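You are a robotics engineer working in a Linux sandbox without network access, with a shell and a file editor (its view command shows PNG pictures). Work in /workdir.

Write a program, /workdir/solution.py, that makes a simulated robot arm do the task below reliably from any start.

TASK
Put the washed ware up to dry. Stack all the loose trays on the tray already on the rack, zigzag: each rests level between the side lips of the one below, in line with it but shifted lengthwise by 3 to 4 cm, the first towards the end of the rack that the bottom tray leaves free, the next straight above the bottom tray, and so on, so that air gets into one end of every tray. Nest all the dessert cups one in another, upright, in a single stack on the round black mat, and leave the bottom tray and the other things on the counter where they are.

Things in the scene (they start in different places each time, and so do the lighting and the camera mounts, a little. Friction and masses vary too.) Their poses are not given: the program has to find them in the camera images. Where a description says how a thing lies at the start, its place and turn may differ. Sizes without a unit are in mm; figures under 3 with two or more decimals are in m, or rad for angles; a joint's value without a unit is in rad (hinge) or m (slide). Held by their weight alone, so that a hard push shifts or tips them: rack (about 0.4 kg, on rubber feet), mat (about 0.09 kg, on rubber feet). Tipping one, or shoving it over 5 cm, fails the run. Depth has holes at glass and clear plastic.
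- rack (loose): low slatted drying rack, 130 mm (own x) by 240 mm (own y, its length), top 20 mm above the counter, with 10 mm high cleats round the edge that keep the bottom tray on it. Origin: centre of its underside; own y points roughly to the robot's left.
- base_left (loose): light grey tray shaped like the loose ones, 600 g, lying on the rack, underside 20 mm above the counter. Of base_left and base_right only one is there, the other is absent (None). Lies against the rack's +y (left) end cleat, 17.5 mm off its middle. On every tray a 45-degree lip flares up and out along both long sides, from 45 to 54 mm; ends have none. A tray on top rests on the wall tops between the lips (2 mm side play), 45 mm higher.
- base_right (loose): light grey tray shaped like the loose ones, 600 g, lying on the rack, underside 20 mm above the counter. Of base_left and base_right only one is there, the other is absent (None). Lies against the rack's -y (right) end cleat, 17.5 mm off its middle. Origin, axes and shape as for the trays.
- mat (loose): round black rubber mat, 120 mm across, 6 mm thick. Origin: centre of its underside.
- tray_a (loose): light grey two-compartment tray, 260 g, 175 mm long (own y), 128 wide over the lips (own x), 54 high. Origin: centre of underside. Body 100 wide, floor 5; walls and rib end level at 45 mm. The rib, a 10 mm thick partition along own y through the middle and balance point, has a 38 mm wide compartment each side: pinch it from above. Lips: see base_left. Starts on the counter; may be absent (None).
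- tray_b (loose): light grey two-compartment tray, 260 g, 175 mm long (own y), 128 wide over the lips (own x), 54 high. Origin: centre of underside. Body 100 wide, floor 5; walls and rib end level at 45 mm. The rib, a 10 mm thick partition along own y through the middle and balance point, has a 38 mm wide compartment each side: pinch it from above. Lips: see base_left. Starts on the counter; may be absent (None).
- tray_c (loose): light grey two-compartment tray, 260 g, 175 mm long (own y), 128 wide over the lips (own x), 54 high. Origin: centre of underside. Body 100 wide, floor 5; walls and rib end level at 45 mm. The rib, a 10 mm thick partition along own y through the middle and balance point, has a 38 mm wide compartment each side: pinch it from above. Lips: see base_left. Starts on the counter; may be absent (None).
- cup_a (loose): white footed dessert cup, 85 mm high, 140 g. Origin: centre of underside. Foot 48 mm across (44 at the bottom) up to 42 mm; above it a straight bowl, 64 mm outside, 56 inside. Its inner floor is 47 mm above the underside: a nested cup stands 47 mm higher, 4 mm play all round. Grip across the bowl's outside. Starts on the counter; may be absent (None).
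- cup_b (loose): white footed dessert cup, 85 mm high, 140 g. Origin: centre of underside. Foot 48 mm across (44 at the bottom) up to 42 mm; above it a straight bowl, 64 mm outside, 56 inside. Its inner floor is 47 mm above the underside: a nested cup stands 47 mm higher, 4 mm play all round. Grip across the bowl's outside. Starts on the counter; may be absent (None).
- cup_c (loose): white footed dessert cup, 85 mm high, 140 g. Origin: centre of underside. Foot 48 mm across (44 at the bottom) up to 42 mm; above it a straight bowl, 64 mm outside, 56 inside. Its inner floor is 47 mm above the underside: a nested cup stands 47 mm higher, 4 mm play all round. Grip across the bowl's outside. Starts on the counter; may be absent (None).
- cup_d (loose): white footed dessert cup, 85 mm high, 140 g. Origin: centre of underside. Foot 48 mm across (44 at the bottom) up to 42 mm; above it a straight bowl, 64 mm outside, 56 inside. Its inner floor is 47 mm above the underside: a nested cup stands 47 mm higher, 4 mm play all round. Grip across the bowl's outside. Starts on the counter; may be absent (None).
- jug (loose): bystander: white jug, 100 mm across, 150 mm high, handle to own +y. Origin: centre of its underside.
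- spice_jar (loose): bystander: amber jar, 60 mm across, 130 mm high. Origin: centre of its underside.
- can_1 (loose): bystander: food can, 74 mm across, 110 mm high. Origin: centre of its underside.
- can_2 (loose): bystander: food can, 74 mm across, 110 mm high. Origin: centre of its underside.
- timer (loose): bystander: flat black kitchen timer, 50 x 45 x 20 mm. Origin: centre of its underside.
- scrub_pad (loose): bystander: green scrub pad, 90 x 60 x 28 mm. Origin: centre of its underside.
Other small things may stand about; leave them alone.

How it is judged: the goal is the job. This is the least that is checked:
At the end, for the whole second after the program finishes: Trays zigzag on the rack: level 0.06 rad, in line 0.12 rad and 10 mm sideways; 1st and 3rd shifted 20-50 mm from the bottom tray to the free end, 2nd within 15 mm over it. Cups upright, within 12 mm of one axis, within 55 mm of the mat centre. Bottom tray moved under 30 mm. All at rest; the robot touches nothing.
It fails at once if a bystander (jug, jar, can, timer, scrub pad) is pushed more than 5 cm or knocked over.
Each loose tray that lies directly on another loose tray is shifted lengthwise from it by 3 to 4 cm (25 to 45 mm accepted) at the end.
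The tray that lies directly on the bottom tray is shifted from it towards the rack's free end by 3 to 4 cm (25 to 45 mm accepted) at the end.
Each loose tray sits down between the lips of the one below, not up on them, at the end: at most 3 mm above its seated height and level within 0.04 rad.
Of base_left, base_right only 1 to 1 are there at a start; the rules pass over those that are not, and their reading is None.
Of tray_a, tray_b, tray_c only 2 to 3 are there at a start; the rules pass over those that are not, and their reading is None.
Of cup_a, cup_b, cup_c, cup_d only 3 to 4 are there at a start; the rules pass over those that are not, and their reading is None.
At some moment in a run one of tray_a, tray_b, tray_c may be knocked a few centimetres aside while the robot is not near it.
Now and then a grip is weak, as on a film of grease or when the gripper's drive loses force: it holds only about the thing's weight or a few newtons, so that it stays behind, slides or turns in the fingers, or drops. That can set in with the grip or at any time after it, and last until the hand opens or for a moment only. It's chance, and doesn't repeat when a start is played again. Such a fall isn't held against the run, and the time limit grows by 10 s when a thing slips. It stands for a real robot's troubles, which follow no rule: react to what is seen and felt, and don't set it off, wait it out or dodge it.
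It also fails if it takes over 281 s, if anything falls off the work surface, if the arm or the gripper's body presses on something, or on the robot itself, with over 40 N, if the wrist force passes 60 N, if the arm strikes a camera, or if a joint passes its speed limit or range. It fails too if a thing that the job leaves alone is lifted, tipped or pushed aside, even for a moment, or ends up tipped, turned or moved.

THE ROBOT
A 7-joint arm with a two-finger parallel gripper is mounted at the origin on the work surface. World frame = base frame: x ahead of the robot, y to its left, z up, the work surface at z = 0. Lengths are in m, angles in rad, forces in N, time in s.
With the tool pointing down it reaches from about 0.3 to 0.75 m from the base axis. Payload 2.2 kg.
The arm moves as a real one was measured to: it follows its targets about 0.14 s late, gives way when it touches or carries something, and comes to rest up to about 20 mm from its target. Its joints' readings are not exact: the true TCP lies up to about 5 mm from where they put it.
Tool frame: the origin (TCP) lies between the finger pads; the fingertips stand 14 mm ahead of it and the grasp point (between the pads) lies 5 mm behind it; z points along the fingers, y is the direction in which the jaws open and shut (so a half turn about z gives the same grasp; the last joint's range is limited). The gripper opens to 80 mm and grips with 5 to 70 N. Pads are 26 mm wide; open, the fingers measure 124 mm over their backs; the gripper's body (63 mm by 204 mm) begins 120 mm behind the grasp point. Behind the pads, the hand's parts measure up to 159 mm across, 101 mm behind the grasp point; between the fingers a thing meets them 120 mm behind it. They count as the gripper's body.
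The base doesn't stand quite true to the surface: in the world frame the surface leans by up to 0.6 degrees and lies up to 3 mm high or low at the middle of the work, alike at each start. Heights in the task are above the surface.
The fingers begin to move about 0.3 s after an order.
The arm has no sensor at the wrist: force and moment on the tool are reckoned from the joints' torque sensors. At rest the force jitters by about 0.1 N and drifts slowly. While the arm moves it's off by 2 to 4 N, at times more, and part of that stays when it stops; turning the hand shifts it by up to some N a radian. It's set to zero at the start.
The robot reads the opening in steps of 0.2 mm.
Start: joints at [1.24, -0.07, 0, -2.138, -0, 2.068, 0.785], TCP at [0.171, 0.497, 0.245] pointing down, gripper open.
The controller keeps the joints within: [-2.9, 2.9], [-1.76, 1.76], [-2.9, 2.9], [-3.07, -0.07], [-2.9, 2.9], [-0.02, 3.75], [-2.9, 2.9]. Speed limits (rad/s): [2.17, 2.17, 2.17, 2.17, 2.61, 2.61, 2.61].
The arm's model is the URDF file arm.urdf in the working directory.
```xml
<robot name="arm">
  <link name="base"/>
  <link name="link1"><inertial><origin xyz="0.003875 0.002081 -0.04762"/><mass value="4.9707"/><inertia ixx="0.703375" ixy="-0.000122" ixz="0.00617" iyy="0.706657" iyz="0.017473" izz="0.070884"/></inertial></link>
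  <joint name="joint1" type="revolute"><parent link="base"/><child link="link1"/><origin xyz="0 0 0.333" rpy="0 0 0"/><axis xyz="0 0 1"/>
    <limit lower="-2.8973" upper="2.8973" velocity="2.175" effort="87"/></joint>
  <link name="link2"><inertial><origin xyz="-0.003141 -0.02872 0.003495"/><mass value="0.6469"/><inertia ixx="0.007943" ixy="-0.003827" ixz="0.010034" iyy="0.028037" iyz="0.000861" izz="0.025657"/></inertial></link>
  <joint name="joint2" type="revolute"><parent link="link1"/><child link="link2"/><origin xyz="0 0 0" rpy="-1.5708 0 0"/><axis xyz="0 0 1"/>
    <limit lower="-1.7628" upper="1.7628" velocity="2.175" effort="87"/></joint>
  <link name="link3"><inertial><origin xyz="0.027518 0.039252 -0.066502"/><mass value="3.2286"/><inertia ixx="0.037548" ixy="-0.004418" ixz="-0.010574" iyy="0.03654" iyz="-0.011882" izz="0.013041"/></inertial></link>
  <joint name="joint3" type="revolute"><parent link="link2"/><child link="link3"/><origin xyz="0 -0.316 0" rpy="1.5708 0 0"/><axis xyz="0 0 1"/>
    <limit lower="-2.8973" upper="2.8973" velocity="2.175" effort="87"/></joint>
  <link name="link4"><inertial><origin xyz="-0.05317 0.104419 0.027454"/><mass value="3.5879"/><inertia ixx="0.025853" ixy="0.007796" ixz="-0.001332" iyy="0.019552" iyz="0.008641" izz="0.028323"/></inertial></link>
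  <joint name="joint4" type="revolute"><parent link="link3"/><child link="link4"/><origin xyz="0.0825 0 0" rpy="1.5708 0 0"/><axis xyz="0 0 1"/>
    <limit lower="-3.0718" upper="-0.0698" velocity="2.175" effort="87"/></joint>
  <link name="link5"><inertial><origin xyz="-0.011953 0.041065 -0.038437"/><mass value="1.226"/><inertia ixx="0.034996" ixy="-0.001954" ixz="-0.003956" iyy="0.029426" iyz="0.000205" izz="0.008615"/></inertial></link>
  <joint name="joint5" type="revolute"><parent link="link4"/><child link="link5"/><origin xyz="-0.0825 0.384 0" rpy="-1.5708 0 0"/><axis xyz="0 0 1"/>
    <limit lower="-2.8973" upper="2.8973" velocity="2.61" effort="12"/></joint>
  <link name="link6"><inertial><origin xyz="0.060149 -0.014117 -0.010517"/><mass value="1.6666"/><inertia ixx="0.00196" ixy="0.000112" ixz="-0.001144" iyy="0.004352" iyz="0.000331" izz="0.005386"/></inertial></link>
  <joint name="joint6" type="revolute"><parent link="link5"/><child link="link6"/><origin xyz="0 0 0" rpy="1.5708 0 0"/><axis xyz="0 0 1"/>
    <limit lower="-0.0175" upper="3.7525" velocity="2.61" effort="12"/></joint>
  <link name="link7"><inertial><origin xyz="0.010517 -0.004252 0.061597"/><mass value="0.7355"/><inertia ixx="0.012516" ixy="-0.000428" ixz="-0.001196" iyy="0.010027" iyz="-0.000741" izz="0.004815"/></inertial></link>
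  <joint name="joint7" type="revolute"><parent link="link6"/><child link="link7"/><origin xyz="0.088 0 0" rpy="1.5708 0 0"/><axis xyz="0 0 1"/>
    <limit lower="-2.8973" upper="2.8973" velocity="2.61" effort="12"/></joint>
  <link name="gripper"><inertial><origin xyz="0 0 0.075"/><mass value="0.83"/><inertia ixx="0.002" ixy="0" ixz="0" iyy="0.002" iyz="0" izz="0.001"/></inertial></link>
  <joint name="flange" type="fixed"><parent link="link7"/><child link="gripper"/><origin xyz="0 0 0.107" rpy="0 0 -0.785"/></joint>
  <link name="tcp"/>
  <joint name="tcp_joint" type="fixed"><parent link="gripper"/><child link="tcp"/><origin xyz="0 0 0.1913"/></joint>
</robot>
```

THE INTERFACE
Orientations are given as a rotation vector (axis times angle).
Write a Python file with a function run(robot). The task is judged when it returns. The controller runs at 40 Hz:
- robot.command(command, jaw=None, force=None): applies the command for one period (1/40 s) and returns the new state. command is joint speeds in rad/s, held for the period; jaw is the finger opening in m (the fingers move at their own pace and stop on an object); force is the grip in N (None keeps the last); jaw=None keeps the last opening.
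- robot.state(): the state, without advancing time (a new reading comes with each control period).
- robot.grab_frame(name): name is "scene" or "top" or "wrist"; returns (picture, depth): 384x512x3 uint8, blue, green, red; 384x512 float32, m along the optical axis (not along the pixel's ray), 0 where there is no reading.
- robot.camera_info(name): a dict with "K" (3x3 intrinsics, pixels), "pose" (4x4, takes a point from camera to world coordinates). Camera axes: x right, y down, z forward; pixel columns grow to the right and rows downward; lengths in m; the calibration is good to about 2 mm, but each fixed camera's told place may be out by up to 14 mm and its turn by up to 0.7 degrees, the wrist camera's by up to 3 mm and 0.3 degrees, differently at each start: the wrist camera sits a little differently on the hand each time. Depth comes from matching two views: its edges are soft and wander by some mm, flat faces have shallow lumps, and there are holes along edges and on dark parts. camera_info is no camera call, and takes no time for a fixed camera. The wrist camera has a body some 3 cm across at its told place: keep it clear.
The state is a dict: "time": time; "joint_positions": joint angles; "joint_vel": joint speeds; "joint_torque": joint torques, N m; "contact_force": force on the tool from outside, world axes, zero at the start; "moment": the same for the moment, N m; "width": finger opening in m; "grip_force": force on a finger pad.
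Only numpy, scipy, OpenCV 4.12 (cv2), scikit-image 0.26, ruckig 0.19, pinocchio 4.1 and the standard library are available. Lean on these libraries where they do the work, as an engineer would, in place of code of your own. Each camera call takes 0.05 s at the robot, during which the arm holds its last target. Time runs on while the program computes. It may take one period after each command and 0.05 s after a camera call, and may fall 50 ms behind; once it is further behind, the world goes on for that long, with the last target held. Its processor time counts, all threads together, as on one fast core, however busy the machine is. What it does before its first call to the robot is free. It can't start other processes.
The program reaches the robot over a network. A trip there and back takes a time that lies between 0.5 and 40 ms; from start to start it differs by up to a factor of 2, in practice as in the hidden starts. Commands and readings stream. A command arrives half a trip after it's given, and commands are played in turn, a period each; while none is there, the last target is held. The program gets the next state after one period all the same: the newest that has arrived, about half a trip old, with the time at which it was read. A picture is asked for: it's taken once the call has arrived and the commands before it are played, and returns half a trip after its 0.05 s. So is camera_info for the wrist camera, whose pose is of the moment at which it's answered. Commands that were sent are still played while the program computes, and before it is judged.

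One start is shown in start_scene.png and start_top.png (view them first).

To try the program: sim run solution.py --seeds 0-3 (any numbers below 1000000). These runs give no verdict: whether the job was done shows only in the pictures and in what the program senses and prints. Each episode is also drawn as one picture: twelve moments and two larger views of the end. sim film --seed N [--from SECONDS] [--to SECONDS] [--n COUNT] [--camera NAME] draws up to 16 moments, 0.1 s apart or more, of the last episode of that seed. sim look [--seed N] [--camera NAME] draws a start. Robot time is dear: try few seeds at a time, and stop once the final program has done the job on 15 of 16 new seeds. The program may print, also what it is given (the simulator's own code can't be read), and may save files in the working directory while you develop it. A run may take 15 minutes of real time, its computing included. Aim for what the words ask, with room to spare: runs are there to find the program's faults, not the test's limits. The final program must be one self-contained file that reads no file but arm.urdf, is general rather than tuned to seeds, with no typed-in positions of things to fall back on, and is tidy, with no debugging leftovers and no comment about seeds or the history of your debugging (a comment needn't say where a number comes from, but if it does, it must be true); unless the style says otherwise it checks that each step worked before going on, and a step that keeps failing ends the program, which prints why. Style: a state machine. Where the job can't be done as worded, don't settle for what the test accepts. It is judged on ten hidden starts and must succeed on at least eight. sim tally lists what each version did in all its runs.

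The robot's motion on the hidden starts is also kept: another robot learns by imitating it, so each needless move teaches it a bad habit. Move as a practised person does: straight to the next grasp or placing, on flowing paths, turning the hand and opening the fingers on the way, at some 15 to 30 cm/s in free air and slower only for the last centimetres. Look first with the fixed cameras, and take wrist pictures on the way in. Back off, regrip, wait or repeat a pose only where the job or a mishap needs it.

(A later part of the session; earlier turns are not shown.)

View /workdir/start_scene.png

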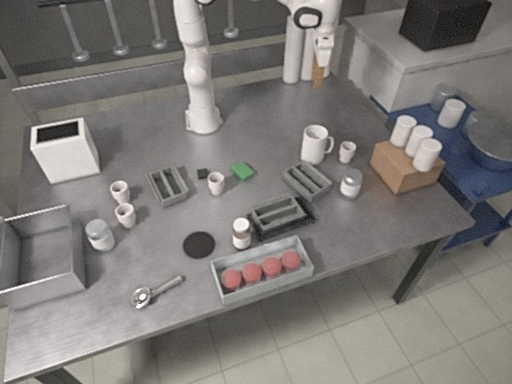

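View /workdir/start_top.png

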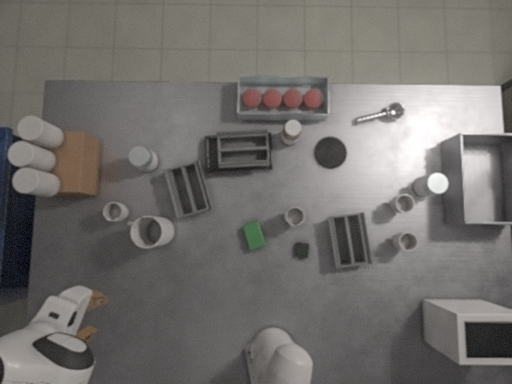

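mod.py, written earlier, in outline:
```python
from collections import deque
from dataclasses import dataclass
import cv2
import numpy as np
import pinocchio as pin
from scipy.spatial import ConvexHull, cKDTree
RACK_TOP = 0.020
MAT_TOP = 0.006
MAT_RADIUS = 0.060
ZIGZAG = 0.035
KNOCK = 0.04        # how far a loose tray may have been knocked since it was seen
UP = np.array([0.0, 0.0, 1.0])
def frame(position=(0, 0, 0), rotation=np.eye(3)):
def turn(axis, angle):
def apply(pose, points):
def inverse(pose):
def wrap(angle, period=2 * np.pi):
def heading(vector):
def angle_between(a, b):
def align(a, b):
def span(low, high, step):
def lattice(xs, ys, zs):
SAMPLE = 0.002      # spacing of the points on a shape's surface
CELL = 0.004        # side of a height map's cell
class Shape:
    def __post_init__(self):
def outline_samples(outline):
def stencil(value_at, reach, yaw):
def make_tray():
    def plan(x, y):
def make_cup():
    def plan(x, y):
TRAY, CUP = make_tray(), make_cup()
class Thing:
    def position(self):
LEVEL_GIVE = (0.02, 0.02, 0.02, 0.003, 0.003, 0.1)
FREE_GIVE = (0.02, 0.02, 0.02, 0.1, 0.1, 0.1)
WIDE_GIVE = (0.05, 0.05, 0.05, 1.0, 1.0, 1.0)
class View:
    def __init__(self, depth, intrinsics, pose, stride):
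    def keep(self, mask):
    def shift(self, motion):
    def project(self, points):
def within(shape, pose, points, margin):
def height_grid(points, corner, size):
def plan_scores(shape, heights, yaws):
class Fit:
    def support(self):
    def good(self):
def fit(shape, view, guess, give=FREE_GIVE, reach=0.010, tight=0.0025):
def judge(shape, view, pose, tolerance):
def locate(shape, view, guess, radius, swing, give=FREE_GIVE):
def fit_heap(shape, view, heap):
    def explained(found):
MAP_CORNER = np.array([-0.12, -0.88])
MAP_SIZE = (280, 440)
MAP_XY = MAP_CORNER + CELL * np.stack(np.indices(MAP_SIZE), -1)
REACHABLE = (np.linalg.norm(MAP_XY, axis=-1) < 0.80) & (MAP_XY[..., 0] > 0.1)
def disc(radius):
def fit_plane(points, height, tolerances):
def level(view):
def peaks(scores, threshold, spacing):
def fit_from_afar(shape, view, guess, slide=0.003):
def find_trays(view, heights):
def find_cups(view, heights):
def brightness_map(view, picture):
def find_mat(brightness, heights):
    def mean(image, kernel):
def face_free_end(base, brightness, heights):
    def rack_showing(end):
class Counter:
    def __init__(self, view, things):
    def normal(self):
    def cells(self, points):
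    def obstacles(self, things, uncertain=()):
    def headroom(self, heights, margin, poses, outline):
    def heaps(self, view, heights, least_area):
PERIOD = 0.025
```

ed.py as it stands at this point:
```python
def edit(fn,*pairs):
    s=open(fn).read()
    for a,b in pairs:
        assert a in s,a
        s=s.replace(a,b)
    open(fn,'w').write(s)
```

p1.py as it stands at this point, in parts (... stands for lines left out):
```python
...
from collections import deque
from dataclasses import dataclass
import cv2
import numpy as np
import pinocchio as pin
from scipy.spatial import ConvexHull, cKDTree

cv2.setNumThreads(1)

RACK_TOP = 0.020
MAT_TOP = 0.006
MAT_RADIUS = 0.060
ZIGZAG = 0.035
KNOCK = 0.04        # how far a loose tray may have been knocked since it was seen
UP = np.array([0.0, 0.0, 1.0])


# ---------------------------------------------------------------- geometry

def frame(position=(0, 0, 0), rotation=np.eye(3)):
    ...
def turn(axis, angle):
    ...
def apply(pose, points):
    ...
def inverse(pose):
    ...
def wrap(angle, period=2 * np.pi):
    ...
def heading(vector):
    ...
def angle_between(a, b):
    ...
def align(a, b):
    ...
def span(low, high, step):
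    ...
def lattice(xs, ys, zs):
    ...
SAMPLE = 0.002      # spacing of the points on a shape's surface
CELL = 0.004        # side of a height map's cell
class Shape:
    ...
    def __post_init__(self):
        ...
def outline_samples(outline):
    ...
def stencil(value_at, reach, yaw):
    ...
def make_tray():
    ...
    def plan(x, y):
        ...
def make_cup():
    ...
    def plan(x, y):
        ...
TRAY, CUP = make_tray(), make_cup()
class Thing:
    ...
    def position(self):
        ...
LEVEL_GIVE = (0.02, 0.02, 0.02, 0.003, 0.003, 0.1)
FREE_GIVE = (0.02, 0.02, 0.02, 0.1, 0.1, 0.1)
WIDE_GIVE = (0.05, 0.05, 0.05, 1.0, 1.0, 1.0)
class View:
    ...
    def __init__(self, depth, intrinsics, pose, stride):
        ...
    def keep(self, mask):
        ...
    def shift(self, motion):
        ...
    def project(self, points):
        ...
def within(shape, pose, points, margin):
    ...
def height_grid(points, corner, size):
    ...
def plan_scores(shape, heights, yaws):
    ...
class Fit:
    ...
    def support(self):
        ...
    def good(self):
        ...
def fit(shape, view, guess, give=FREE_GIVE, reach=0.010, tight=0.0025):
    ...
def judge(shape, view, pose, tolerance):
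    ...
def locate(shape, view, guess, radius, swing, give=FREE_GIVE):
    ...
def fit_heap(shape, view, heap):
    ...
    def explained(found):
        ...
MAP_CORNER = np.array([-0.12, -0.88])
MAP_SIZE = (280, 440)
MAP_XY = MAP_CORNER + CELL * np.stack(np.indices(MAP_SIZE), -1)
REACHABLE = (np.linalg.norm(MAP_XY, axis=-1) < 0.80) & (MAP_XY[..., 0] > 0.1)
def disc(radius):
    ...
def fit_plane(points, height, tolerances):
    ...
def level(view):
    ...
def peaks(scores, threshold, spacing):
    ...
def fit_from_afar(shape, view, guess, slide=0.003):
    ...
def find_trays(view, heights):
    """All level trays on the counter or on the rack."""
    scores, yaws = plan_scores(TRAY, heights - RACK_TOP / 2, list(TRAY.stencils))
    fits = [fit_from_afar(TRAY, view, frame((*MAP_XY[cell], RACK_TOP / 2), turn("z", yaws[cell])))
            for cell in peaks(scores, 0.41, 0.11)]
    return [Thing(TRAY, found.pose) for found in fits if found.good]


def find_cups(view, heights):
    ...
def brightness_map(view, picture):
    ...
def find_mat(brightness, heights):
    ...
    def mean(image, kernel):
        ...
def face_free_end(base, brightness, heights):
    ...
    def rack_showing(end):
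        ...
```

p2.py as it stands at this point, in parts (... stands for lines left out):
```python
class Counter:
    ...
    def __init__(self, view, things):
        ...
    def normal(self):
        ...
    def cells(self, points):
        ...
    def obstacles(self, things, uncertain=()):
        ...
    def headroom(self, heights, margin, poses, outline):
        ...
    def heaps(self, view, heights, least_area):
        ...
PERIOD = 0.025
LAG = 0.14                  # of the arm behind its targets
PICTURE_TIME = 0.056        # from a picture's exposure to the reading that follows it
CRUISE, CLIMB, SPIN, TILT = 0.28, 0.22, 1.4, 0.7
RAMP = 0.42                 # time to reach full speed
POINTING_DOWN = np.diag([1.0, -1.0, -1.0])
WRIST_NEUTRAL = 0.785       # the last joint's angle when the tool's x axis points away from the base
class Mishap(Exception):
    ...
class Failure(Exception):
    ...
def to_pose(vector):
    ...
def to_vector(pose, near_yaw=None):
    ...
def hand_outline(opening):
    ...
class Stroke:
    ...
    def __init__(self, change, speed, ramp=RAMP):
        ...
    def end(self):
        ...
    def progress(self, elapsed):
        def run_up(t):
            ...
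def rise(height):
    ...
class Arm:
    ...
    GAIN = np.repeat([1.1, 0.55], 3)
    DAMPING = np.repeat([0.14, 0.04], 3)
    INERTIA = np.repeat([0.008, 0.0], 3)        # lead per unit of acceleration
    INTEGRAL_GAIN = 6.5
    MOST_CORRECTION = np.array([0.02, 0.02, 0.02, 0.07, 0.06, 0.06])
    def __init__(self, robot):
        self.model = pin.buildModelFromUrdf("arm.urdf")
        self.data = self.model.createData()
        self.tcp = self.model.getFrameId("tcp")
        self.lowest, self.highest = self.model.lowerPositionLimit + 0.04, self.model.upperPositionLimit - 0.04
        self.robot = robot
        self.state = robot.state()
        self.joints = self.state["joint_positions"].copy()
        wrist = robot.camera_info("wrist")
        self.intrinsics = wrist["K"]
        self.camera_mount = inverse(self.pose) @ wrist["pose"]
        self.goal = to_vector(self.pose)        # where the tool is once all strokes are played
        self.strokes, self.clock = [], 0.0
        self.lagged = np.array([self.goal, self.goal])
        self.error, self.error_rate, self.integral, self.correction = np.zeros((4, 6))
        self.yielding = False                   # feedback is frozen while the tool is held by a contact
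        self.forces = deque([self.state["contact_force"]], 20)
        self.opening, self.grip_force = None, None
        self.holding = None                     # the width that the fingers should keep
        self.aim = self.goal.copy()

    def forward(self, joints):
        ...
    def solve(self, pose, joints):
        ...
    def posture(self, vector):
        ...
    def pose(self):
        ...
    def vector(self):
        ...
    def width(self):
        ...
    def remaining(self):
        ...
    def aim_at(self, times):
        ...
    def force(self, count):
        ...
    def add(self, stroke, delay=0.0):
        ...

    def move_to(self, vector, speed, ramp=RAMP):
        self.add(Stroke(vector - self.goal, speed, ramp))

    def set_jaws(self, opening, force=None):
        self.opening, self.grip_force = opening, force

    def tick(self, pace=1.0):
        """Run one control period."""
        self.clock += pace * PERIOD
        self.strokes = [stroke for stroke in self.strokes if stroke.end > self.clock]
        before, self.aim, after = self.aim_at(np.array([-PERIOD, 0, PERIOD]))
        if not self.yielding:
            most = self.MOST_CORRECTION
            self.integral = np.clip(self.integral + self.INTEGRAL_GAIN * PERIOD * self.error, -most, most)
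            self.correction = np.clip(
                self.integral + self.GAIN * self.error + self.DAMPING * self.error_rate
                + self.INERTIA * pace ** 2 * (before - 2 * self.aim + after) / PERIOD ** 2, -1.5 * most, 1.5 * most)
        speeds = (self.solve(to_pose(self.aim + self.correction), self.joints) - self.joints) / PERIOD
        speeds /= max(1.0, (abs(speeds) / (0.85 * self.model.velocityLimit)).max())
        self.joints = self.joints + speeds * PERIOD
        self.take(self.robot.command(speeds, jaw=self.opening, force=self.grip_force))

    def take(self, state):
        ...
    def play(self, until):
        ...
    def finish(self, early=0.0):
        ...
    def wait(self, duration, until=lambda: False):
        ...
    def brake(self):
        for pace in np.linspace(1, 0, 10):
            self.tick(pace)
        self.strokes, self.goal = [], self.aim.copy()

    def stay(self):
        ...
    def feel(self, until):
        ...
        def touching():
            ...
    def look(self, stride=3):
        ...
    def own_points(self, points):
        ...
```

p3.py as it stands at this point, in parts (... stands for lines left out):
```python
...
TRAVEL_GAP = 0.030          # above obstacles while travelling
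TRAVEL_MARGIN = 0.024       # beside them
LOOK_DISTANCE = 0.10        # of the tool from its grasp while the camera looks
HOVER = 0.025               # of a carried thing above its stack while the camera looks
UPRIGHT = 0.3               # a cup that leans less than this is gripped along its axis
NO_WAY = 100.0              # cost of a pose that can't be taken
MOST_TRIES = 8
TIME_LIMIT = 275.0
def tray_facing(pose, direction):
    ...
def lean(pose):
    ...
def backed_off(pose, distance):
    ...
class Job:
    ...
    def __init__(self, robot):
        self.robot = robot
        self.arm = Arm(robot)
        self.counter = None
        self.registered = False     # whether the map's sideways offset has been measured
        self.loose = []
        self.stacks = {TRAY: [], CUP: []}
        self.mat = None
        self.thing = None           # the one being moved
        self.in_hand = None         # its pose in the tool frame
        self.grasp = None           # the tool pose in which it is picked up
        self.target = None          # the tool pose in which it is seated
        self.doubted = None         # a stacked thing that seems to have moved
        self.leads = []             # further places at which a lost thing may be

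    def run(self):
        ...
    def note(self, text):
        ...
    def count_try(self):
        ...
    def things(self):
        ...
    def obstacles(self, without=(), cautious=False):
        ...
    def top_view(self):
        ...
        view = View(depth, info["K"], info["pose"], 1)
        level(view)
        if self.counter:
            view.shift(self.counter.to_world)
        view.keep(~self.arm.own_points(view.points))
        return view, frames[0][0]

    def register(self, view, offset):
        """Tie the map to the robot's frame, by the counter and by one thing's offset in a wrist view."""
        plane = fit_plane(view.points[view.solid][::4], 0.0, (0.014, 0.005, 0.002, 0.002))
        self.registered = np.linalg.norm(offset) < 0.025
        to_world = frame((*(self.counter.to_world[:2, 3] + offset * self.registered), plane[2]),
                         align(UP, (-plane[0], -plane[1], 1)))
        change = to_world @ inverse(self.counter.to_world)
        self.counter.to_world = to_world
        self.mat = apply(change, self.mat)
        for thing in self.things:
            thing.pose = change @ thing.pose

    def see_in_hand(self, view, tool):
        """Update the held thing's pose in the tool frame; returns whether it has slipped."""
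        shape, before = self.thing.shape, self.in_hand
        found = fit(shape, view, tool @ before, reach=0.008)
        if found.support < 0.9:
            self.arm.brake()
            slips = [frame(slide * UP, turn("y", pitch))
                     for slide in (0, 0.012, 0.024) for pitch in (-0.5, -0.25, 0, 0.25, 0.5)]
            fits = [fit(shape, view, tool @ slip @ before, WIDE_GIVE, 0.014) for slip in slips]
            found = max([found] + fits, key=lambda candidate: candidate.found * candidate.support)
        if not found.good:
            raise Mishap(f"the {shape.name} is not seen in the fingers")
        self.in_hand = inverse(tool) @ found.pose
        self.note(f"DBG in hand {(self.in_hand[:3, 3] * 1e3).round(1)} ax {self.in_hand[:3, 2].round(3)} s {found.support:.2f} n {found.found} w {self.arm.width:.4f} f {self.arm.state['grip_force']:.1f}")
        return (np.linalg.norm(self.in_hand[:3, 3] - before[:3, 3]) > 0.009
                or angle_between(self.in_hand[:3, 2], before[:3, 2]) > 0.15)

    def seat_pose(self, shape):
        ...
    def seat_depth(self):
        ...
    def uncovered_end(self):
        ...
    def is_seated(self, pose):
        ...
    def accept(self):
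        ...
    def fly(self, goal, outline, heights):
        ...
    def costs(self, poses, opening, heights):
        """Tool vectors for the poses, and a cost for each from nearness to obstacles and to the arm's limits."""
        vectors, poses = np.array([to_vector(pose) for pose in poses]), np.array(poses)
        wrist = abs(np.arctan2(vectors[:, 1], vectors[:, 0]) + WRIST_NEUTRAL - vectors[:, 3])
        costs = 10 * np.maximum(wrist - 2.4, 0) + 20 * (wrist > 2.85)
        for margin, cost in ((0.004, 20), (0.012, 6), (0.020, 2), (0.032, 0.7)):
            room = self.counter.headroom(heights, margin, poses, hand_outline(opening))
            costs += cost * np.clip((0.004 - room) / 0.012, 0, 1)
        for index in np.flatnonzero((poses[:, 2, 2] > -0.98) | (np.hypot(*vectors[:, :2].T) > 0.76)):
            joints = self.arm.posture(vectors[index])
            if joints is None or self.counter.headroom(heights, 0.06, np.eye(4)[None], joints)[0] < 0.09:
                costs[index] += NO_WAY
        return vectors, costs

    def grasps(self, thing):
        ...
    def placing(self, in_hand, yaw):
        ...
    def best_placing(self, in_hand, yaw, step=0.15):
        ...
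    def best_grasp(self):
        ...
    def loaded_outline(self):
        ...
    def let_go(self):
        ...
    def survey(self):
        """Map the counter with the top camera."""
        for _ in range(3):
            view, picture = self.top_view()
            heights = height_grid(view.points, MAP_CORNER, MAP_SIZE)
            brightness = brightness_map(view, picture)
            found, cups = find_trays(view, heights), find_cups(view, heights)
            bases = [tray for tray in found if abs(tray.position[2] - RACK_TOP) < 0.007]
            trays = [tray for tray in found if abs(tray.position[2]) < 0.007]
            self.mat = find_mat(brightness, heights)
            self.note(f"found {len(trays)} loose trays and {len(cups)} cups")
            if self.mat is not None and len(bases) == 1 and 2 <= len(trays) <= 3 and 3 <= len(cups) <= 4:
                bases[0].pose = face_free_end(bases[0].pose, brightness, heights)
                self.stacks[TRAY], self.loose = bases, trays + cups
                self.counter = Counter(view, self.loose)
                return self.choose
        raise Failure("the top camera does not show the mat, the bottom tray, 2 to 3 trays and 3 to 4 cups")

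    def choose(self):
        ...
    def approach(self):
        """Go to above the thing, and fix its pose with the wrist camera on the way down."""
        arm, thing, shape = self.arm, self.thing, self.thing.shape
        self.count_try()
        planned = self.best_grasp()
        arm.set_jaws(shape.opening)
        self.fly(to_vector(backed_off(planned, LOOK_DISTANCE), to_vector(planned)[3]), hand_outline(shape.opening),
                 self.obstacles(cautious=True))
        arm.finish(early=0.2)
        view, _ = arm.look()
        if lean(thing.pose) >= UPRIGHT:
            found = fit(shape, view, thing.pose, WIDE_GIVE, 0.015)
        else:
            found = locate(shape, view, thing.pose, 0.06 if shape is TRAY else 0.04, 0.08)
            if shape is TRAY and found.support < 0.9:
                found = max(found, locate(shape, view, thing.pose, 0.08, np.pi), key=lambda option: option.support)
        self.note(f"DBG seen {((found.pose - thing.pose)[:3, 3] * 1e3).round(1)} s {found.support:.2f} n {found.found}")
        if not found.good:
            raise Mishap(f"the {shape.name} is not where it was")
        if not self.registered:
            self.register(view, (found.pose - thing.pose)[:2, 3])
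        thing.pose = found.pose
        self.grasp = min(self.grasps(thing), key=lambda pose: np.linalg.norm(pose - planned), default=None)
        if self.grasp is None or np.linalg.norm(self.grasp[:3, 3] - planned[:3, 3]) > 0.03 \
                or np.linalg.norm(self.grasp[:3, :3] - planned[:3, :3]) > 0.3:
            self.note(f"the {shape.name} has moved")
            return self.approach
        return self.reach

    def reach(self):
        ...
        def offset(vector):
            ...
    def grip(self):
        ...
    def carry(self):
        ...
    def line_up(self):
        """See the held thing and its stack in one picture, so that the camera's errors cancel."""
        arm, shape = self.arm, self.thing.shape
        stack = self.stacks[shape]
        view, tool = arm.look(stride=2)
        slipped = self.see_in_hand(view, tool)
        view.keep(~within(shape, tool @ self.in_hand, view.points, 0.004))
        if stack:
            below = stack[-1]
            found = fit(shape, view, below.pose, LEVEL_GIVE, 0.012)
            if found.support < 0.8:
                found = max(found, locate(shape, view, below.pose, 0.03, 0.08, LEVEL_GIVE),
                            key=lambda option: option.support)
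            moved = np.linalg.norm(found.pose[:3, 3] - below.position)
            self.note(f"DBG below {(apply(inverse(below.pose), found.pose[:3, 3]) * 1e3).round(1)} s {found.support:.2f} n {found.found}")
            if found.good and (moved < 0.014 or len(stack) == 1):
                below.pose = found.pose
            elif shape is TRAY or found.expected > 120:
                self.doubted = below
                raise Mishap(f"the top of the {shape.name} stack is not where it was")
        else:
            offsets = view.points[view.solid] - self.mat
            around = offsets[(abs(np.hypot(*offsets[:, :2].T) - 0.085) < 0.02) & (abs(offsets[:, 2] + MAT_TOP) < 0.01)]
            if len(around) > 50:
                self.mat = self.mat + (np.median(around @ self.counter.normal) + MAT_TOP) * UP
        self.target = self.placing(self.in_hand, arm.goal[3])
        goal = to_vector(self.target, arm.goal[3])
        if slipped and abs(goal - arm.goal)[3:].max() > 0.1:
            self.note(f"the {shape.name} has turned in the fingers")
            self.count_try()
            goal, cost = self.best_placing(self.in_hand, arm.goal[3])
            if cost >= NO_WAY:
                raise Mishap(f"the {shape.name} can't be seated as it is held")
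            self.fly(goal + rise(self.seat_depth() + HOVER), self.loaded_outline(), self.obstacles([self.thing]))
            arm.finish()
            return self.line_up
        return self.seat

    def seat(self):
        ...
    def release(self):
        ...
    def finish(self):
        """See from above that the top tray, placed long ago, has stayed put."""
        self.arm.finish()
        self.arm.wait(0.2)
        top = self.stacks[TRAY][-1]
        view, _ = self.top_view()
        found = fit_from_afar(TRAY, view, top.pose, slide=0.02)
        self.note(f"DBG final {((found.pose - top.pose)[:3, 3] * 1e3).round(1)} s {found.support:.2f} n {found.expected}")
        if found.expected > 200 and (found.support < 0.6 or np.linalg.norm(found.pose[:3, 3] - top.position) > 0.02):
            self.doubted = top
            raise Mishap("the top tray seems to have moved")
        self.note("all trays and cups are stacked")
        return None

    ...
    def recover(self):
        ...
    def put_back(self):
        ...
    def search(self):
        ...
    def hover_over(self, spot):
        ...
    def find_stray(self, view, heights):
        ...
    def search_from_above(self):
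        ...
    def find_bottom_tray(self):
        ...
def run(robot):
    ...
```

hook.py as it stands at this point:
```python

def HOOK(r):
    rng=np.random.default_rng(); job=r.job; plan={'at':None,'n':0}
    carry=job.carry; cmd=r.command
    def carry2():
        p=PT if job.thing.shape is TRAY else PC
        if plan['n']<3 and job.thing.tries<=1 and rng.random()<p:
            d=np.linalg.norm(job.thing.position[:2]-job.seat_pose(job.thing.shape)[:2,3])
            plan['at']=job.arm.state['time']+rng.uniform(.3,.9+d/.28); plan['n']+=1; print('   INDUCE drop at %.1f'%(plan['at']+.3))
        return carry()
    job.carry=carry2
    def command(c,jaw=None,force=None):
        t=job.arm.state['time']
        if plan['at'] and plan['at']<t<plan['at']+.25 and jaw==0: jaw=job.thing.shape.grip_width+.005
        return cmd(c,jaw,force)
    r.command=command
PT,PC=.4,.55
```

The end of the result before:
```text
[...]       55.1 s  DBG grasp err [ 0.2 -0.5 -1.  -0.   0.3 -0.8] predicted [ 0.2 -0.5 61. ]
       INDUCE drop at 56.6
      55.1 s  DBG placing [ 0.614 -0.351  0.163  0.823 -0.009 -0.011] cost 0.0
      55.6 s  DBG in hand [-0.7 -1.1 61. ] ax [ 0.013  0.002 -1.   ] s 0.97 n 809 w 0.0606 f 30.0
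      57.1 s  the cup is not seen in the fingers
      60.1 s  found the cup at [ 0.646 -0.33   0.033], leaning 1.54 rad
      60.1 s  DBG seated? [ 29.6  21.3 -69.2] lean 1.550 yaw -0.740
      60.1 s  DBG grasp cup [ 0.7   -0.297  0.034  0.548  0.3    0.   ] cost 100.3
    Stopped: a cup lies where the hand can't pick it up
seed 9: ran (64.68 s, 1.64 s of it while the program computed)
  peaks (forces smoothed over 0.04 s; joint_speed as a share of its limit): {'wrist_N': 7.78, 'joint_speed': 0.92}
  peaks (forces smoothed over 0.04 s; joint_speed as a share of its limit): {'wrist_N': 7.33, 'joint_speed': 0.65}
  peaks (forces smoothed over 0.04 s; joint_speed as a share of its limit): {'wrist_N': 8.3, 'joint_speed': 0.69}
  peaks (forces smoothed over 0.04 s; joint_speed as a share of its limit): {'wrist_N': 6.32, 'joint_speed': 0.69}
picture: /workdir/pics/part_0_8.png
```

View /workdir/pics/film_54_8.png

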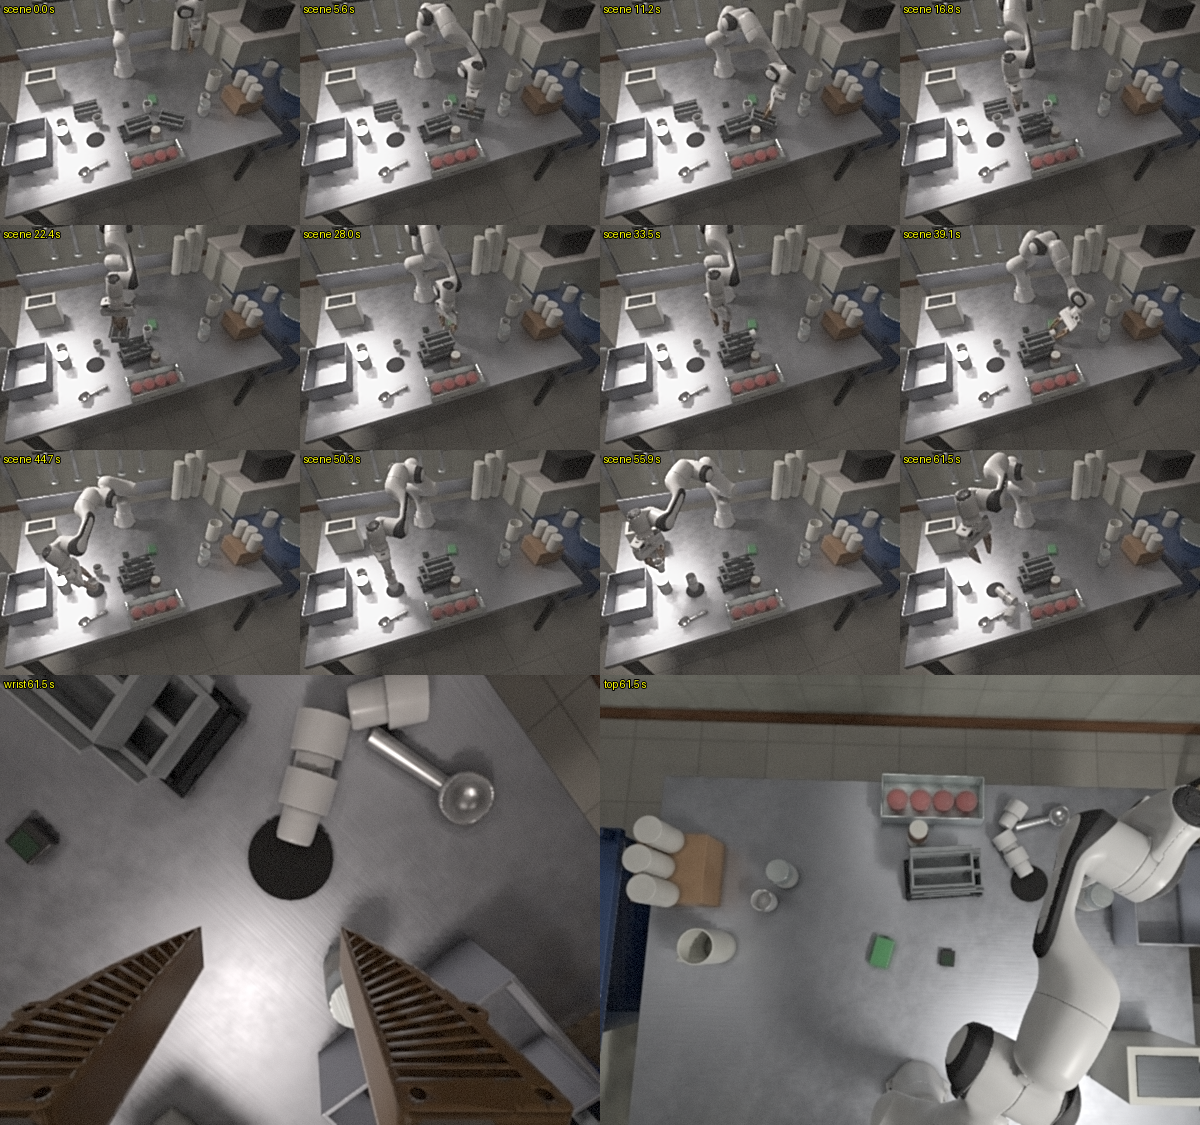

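```bash
cd /workdir; cat > a8.py <<'E'
import os; os.environ['OMP_NUM_THREADS']='1'
from mod import *
import pickle,glob,time
np.set_printoptions(precision=2,suppress=True,linewidth=170)
log,_,_=pickle.load(open('data/r_19343739.pkl','rb'))
lim=np.array([2.175]*4+[2.61]*3)
for l in log[::4]:
    if (abs(l[0]['joint_vel'])/lim).max()>.7: print('%.1f'%l[0]['time'],l[0]['joint_vel']/lim,l[0]['joint_positions'],(l[3]-l[2])*1e3)
rng=np.random.default_rng(0); res=[]
for f in sorted(glob.glob('data/g_*.pkl'))[:30]:
    d=pickle.load(open(f,'rb'))
    class R:
        i=0
        def state(s): return d['state']
        def camera_info(s,n): return d[n+'_info']
        def grab_frame(s,n): s.i+=1; return d[n][s.i%3]
    j=Job(R()); out=[]; j.note=out.append; j.survey()
    for t in [t for t in j.loose if t.shape is TRAY]: t.pose=j.seat_pose(TRAY); j.thing=t; j.accept()
    for k in range(4):
        t=j.loose[k%len(j.loose)]; j.thing=t; old=t.pose
        while 1:
            u=rng.uniform(); p=old[:3,3]*u+j.mat*(1-u)+rng.normal(0,.05,3); p[2]=.023; yaw=rng.uniform(-np.pi,np.pi)
            t.pose=frame(p,turn('z',yaw)@turn('y',1.35))
            if j.counter.headroom(j.obstacles([t]),.004,t.pose[None],CUP.shell)[0]>-.006: break
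        j.arm.goal[3]=heading(p); t0=time.time()
        try: j.best_grasp()
        except Failure: pass
        c=float(out[-1].split()[-1]); res.append(c)
        if c>12: print('r %.2f rel %.2f'%(np.hypot(*p[:2]),wrap(yaw-heading(p))),out[-1],'%.1fs'%(time.time()-t0))
        t.pose=old
res=np.array(res); print(len(res),(res>12).mean(),(res>25).mean(),(res>=100).mean())
E
python3 a8.py
```

```text
42.6 [-0.29  0.6   0.13  0.75  0.11 -0.29 -0.06] [-0.52  0.71 -0.13 -1.14  0.36  1.61 -1.53] [-0.35  2.84  2.92 -5.34  3.1  11.74]
42.7 [-0.22  0.59  0.12  0.78  0.05 -0.27 -0.  ] [-0.57  0.84 -0.11 -0.98  0.39  1.54 -1.54] [ 1.06  2.82  3.8  -7.04  1.   13.77]
45.8 [ 0.12 -0.51 -0.01 -0.76 -0.17  0.37 -0.  ] [-0.61  0.72 -0.04 -1.19  0.28  1.69 -1.56] [ 21.62 -11.45   1.47 -23.14 -37.78   0.96]
45.9 [ 0.17 -0.55 -0.03 -0.85 -0.22  0.45  0.  ] [-0.57  0.6  -0.04 -1.37  0.23  1.8  -1.56] [ 29.32  -9.28   5.58 -17.88 -37.98   5.25]
46.0 [ 0.18 -0.55 -0.04 -0.91 -0.26  0.5   0.07] [-0.53  0.48 -0.05 -1.56  0.17  1.93 -1.55] [ 33.17  -5.86   6.35  -5.53 -25.05  10.93]
46.1 [ 0.13 -0.56 -0.04 -0.92 -0.28  0.52  0.09] [-0.5   0.36 -0.06 -1.76  0.1   2.06 -1.53] [30.21 -2.79  3.47  5.22 -3.06 16.68]
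r 0.78 rel 1.24 DBG grasp cup [ 0.73 -0.35  0.04  0.72  0.15  0.  ] cost 101.2 0.0s
r 0.59 rel -1.13 DBG grasp cup [ 0.57  0.21  0.04 -0.68  0.7   0.  ] cost 30.8 1.7s
r 0.62 rel 2.50 DBG grasp cup [ 0.52 -0.23  0.04 -1.12 -0.15  0.  ] cost 14.4 0.7s
r 0.53 rel 2.07 DBG grasp cup [ 0.47 -0.17  0.04 -1.52 -0.3   0.  ] cost 34.8 0.4s
r 0.66 rel -1.58 DBG grasp cup [ 0.66 -0.02  0.04  1.63 -0.7   0.  ] cost 30.4 1.5s
r 0.65 rel 1.98 DBG grasp cup [ 0.49  0.4   0.04 -0.57 -0.15  0.  ] cost 13.8 1.1s
r 0.38 rel -1.21 DBG grasp cup [ 0.4  -0.05  0.04  1.94 -0.7   0.  ] cost 30.8 1.3s
r 0.58 rel -1.56 DBG grasp cup [ 0.55  0.18  0.04  2.01 -0.7   0.  ] cost 30.4 1.0s
r 0.69 rel 1.11 DBG grasp cup [ 0.67 -0.28  0.04  0.64  0.3   0.  ] cost 13.5 0.4s
r 0.82 rel -1.74 DBG grasp cup [ 0.73 -0.35  0.04  1.03 -0.15  0.  ] cost 101.9 0.1s
r 0.49 rel 2.86 DBG grasp cup [ 0.42 -0.1   0.04  2.6   0.3   0.  ] cost 20.7 0.7s
r 0.43 rel 1.83 DBG grasp cup [ 0.42 -0.04  0.04  1.59  0.7   0.  ] cost 31.0 0.7s
r 0.55 rel 0.46 DBG grasp cup [ 0.56 -0.2   0.04  0.08  0.7   0.  ] cost 29.3 1.0s
r 0.69 rel 2.54 DBG grasp cup [ 0.56  0.31  0.04 -0.15 -0.5   0.  ] cost 32.7 1.2s
r 0.69 rel 1.29 DBG grasp cup [ 0.66  0.24  0.04 -1.58 -0.15  0.  ] cost 14.3 0.5s
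r 0.40 rel -0.55 DBG grasp cup [ 0.45  0.01  0.04 -0.47  0.9   0.  ] cost 30.4 2.0s
r 0.51 rel -1.04 DBG grasp cup [ 0.46 -0.29  0.04 -1.52  0.9   0.  ] cost 30.6 1.6s
r 0.41 rel 0.45 DBG grasp cup [ 0.43 -0.16  0.04  0.04  0.3   0.  ] cost 30.6 0.6s
r 0.44 rel 1.06 DBG grasp cup [ 0.46 -0.11  0.04 -2.44 -0.15  0.  ] cost 35.3 0.4s
r 0.49 rel -1.37 DBG grasp cup [ 0.49 -0.12  0.04  1.65 -0.7   0.  ] cost 30.6 1.6s
r 0.56 rel 0.90 DBG grasp cup [0.51 0.31 0.04 1.36 0.5  0.  ] cost 30.3 0.6s
r 0.70 rel -0.07 DBG grasp cup [ 0.49  0.58  0.04  3.95 -0.15  0.  ] cost 34.7 0.2s
r 0.50 rel -1.54 DBG grasp cup [ 0.5   0.02  0.04  1.77 -0.7   0.  ] cost 30.7 1.7s
r 0.54 rel 2.15 DBG grasp cup [ 0.5  -0.1   0.04 -1.28 -0.15  0.  ] cost 22.9 1.0s
r 0.49 rel 0.35 DBG grasp cup [ 0.53  0.12  0.04  0.54  0.7  -0.  ] cost 29.5 1.5s
r 0.63 rel -1.06 DBG grasp cup [ 0.59  0.3   0.04 -0.5   0.7   0.  ] cost 30.3 1.4s
r 0.62 rel 1.99 DBG grasp cup [ 0.52 -0.3   0.04  1.37  0.7   0.  ] cost 30.8 1.1s
r 0.43 rel 0.62 DBG grasp cup [ 0.44 -0.21  0.04  0.11  0.7  -0.  ] cost 30.2 1.7s
r 0.61 rel -1.43 DBG grasp cup [ 0.49 -0.38  0.04  1.15 -0.3   0.  ] cost 14.0 1.7s
r 0.67 rel 1.34 DBG grasp cup [ 0.66 -0.2   0.04  0.96  0.7  -0.  ] cost 30.2 0.6s
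r 0.68 rel 0.28 DBG grasp cup [0.53 0.53 0.04 1.04 0.15 0.  ] cost 56.6 0.2s
r 0.60 rel 1.21 DBG grasp cup [ 0.59 -0.18  0.04  0.83  0.9   0.  ] cost 30.7 0.8s
120 0.26666666666666666 0.20833333333333334 0.016666666666666666
```

```bash
cd /workdir; python3 - <<'E'
from ed import edit
edit('p1.py',("KNOCK = 0.04 ","KNOCK = 0.08 "),("peaks(scores, 0.41, 0.11)","peaks(scores, 0.39, 0.11)"))
edit('p2.py',("        self.strokes, self.clock = [], 0.0\n","        self.strokes, self.clock = [], 0.0\n        self.pace = 1.0                         # of the strokes' clock; less while a joint is too fast\n"),
("""    def tick(self, pace=1.0):
        \"\"\"Run one control period.\"\"\"
""","""    def tick(self, throttle=1.0):
        \"\"\"Run one control period.\"\"\"
        pace = throttle * self.pace
"""),
("""        speeds /= max(1.0, (abs(speeds) / (0.85 * self.model.velocityLimit)).max())
""","""        load = (abs(speeds) / self.model.velocityLimit).max()
        self.pace = np.clip(self.pace + 0.25 * (0.68 - min(load, 1.0)), 0.3, 1.0)
        speeds /= max(1.0, load / 0.78)
"""),
("""        for pace in np.linspace(1, 0, 10):
            self.tick(pace)
""","""        for throttle in np.linspace(1, 0, 10 if self.strokes else 0):
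            self.tick(throttle)
"""))
s=open('p3.py').read()
i=s.index("    def register(");j=s.index("    def see_in_hand")
s=s[:i]+'''    def move_map(self, change):
        """Correct the top camera's findings by what the wrist camera has seen."""
        self.counter.to_world = change @ self.counter.to_world
        self.mat = apply(change, self.mat)
        for thing in self.things:
            thing.pose = change @ thing.pose

    def register(self, view, offset):
        """Lay the map on the counter, and shift it by a tray's offset unless that is too large for a camera error."""
        plane = fit_plane(view.points[view.solid][::4], 0.0, (0.014, 0.005, 0.002, 0.002))
        shift = offset if np.linalg.norm(offset) < 0.025 else (0, 0)
        self.move_map(frame((*shift, plane[2]), align(UP, (-plane[0], -plane[1], 1))))
        self.registered = True

'''+s[j:]
open('p3.py','w').write(s)
edit('p3.py',("# whether the map's sideways offset has been measured","# whether the map has been tied to the robot's frame"),
("abs(tray.position[2]) < 0.007]","abs(tray.position[2]) < 0.004]"),
("thing.pose, 0.08, np.pi)","thing.pose, 0.11, np.pi)"),
("""            if found.good and (moved < 0.014 or len(stack) == 1):
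                below.pose""","""            if found.good and shape is TRAY and len(stack) == 1:
                self.move_map(frame((found.pose - below.pose)[:3, 3] * (1, 1, 0)))
                below.pose = found.pose
            elif found.good and moved < 0.014:
                below.pose"""),
("""            costs += cost * np.clip((0.004 - room) / 0.012, 0, 1)
""","""            costs += cost * (np.clip((0.004 - room) / 0.012, 0, 1) + 5 * np.maximum(-room, 0))
"""),
("top.position) > 0.02)","top.position) > 0.016)"))
edit('hook.py',("PT,PC=.4,.55","PT,PC=.4,.6"),("<plan['at']+.25","<plan['at']+.35"))
E
cat p1.py p2.py p3.py > mod.py; cat mod.py rec.py hook.py > devh.py; sim run devh.py --seeds 12-19 > o.txt; grep -v "DBG\|printed" o.txt; grep "DBG final" o.txt
```

```text
seed 12: ran (75.41 s, 2.5 s of it while the program computed)
  peaks (forces smoothed over 0.04 s; joint_speed as a share of its limit): {'wrist_N': 5.41, 'joint_speed': 0.69}
    tag 19803777
       0.0 s  found 3 loose trays and 3 cups
       INDUCE drop at 6.3
       7.1 s  the grip was lost
      14.8 s  found the tray at [0.562 0.121 0.021], leaning 0.19 rad
      22.3 s  a tray is in its place
       INDUCE drop at 27.1
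      27.9 s  the grip was lost
      29.5 s  found the tray at [ 0.596 -0.078  0.115], leaning 0.01 rad
      29.5 s  a tray is in its place
      37.6 s  a tray is in its place
       INDUCE drop at 41.6
      42.5 s  the grip was lost
      44.9 s  found the cup at [ 0.504 -0.281  0.024], leaning 1.35 rad
      54.2 s  a cup is in its place
      61.0 s  a cup is in its place
      73.1 s  a cup is in its place
      73.5 s  all trays and cups are stacked
seed 13: stopped at 58.43 s: the arm or the gripper's body pressed on something with over 40 N (arm wrist2 on can_1_c1) (58.43 s, 1.72 s of it while the program computed)
  peaks (forces smoothed over 0.04 s; joint_speed as a share of its limit): {'wrist_N': 22.19, 'joint_speed': 0.73}
    tag 19803677
       0.0 s  found 3 loose trays and 4 cups
       INDUCE drop at 6.0
       7.0 s  the grip was lost
       8.5 s  found the tray at [0.666 0.04  0.067], leaning 0.01 rad
      13.7 s  a tray is in its place
       INDUCE drop at 17.7
      18.5 s  the grip was lost
      20.1 s  found the tray at [0.635 0.225 0.001], leaning 0.01 rad
      27.6 s  a tray is in its place
      36.3 s  a tray is in its place
       INDUCE drop at 40.8
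      41.6 s  the grip was lost
      50.8 s  found the cup at [0.47  0.319 0.023], leaning 1.34 rad
      55.6 s  the cup is not where it was
seed 14: ran (58.68 s, 0.94 s of it while the program computed)
  peaks (forces smoothed over 0.04 s; joint_speed as a share of its limit): {'wrist_N': 25.21, 'joint_speed': 0.7}
    tag 19803715
       0.0 s  found 3 loose trays and 3 cups
       8.9 s  a tray is in its place
      17.8 s  a tray is in its place
       INDUCE drop at 22.6
      23.4 s  the grip was lost
      25.0 s  found the tray at [ 0.481 -0.135  0.001], leaning 0.02 rad
      32.7 s  a tray is in its place
      34.1 s  the cup has moved
      40.2 s  a cup is in its place
       INDUCE drop at 44.5
      45.3 s  the grip was lost
      47.8 s  found the cup at [0.35  0.242 0.053], leaning 0.01 rad
      47.8 s  a cup is in its place
       INDUCE drop at 53.8
      54.6 s  the grip was lost
      57.3 s  found the cup at [ 0.303 -0.197  0.084], leaning 3.12 rad
    Stopped: a cup has overturned so that it can't be picked up
seed 15: ran (54.07 s, 0.88 s of it while the program computed)
  peaks (forces smoothed over 0.04 s; joint_speed as a share of its limit): {'wrist_N': 6.02, 'joint_speed': 0.63}
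    tag 19804213
       0.0 s  found 2 loose trays and 4 cups
       8.6 s  a tray is in its place
      17.1 s  a tray is in its place
       INDUCE drop at 21.9
      23.3 s  a cup is in its place
       INDUCE drop at 27.2
      28.1 s  the grip was lost
      30.1 s  found the cup at [0.516 0.29  0.056], leaning 0.01 rad
      30.1 s  a cup is in its place
       INDUCE drop at 37.9
      38.7 s  the grip was lost
      40.8 s  found the cup at [0.511 0.287 0.103], leaning 0.02 rad
      40.8 s  a cup is in its place
      51.9 s  a cup is in its place
      52.4 s  all trays and cups are stacked
seed 16: ran (58.16 s, 2.24 s of it while the program computed)
  peaks (forces smoothed over 0.04 s; joint_speed as a share of its limit): {'wrist_N': 6.21, 'joint_speed': 0.63}
    tag 19913087
       0.0 s  found 2 loose trays and 3 cups
       INDUCE drop at 5.8
       6.6 s  the grip was lost
      14.6 s  found the tray at [0.575 0.173 0.013], leaning 0.11 rad
      21.4 s  a tray is in its place
       INDUCE drop at 25.6
      26.4 s  the grip was lost
    Stopped: a tray is still not in its place after 8 tries
seed 17: stopped at 89.01 s: the program stopped with an error, or used up its computing time (89.01 s, 2.12 s of it while the program computed)
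  peaks (forces smoothed over 0.04 s; joint_speed as a share of its limit): {'wrist_N': 6.01, 'joint_speed': 0.7}
    Traceback (most recent call last):
      File "/workdir/devh.py", line 1394, in run
        finally: pickle.dump((r.log,r.frames,r.info),open('data/r_%s.pkl'%tag,'wb'))
                 ~~~~~~~~~~~^^^^^^^^^^^^^^^^^^^^^^^^^^^^^^^^^^^^^^^^^^^^^^^^^^^^^^^^
    OSError: [Errno 27] File too large
    tag 19916002
       0.0 s  found 3 loose trays and 4 cups
       8.2 s  a tray is in its place
       INDUCE drop at 13.5
      14.4 s  the grip was lost
      15.9 s  found the tray at [0.55  0.116 0.114], leaning 0.01 rad
      21.3 s  a tray is in its place
      30.2 s  a tray is in its place
      38.5 s  a cup is in its place
      44.9 s  a cup is in its place
       INDUCE drop at 51.3
      52.1 s  the grip was lost
      59.9 s  found the cup at [0.583 0.035 0.222], leaning 1.40 rad
      69.3 s  the cup is off its seat
      76.7 s  a cup is in its place
      88.4 s  a cup is in its place
      88.8 s  all trays and cups are stacked
seed 18: ran (59.28 s, 2.79 s of it while the program computed)
  peaks (forces smoothed over 0.04 s; joint_speed as a share of its limit): {'wrist_N': 6.41, 'joint_speed': 0.69}
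    tag 19917289
       0.0 s  found 3 loose trays and 3 cups
       8.7 s  a tray is in its place
      10.9 s  the tray has moved
      13.5 s  the tray slips
      14.9 s  found the tray at [ 0.378 -0.201 -0.001], leaning 0.01 rad
      22.0 s  a tray is in its place
       INDUCE drop at 28.2
      30.1 s  a tray is in its place
       INDUCE drop at 34.5
      34.9 s  the cup is not seen in the fingers
      35.3 s  the grip was lost
    Stopped: a cup is still not in its place after 8 tries
seed 19: ran (51.33 s, 0.92 s of it while the program computed)
  peaks (forces smoothed over 0.04 s; joint_speed as a share of its limit): {'wrist_N': 10.53, 'joint_speed': 0.68}
    tag 19953204
       0.0 s  found 2 loose trays and 3 cups
       8.9 s  a tray is in its place
      17.6 s  a tray is in its place
      25.3 s  a cup is in its place
       INDUCE drop at 31.5
      32.3 s  the grip was lost
      34.7 s  found the cup at [0.32  0.119 0.009], leaning 1.72 rad
      38.7 s  the fingers met the cup too early
      40.8 s  found the cup at [0.319 0.114 0.01 ], leaning 1.73 rad
      43.2 s  the fingers met the cup too early
      45.3 s  found the cup at [0.32  0.115 0.01 ], leaning 1.73 rad
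      47.8 s  the fingers met the cup too early
      49.9 s  found the cup at [0.319 0.115 0.01 ], leaning 1.73 rad
    Stopped: a cup is still not in its place after 8 tries
seed 12 drawn, picture: /workdir/pics/film_62_12.png
seed 13 drawn, picture: /workdir/pics/film_62_13.png
seed 14 drawn, picture: /workdir/pics/film_62_14.png
seed 15 drawn, picture: /workdir/pics/film_62_15.png
seed 16 drawn, picture: /workdir/pics/film_62_16.png
seed 17 drawn, picture: /workdir/pics/film_62_17.png
seed 18 drawn, picture: /workdir/pics/film_62_18.png
seed 19 drawn, picture: /workdir/pics/film_62_19.png
8 run
      73.5 s  DBG final [ 0.7 -3.1 -0.5] s 0.88 n 705
      52.4 s  DBG final [-2.6 -5.   2.2] s 0.85 n 708
      88.8 s  DBG final [-0.3  1.4  2.3] s 0.87 n 721
```

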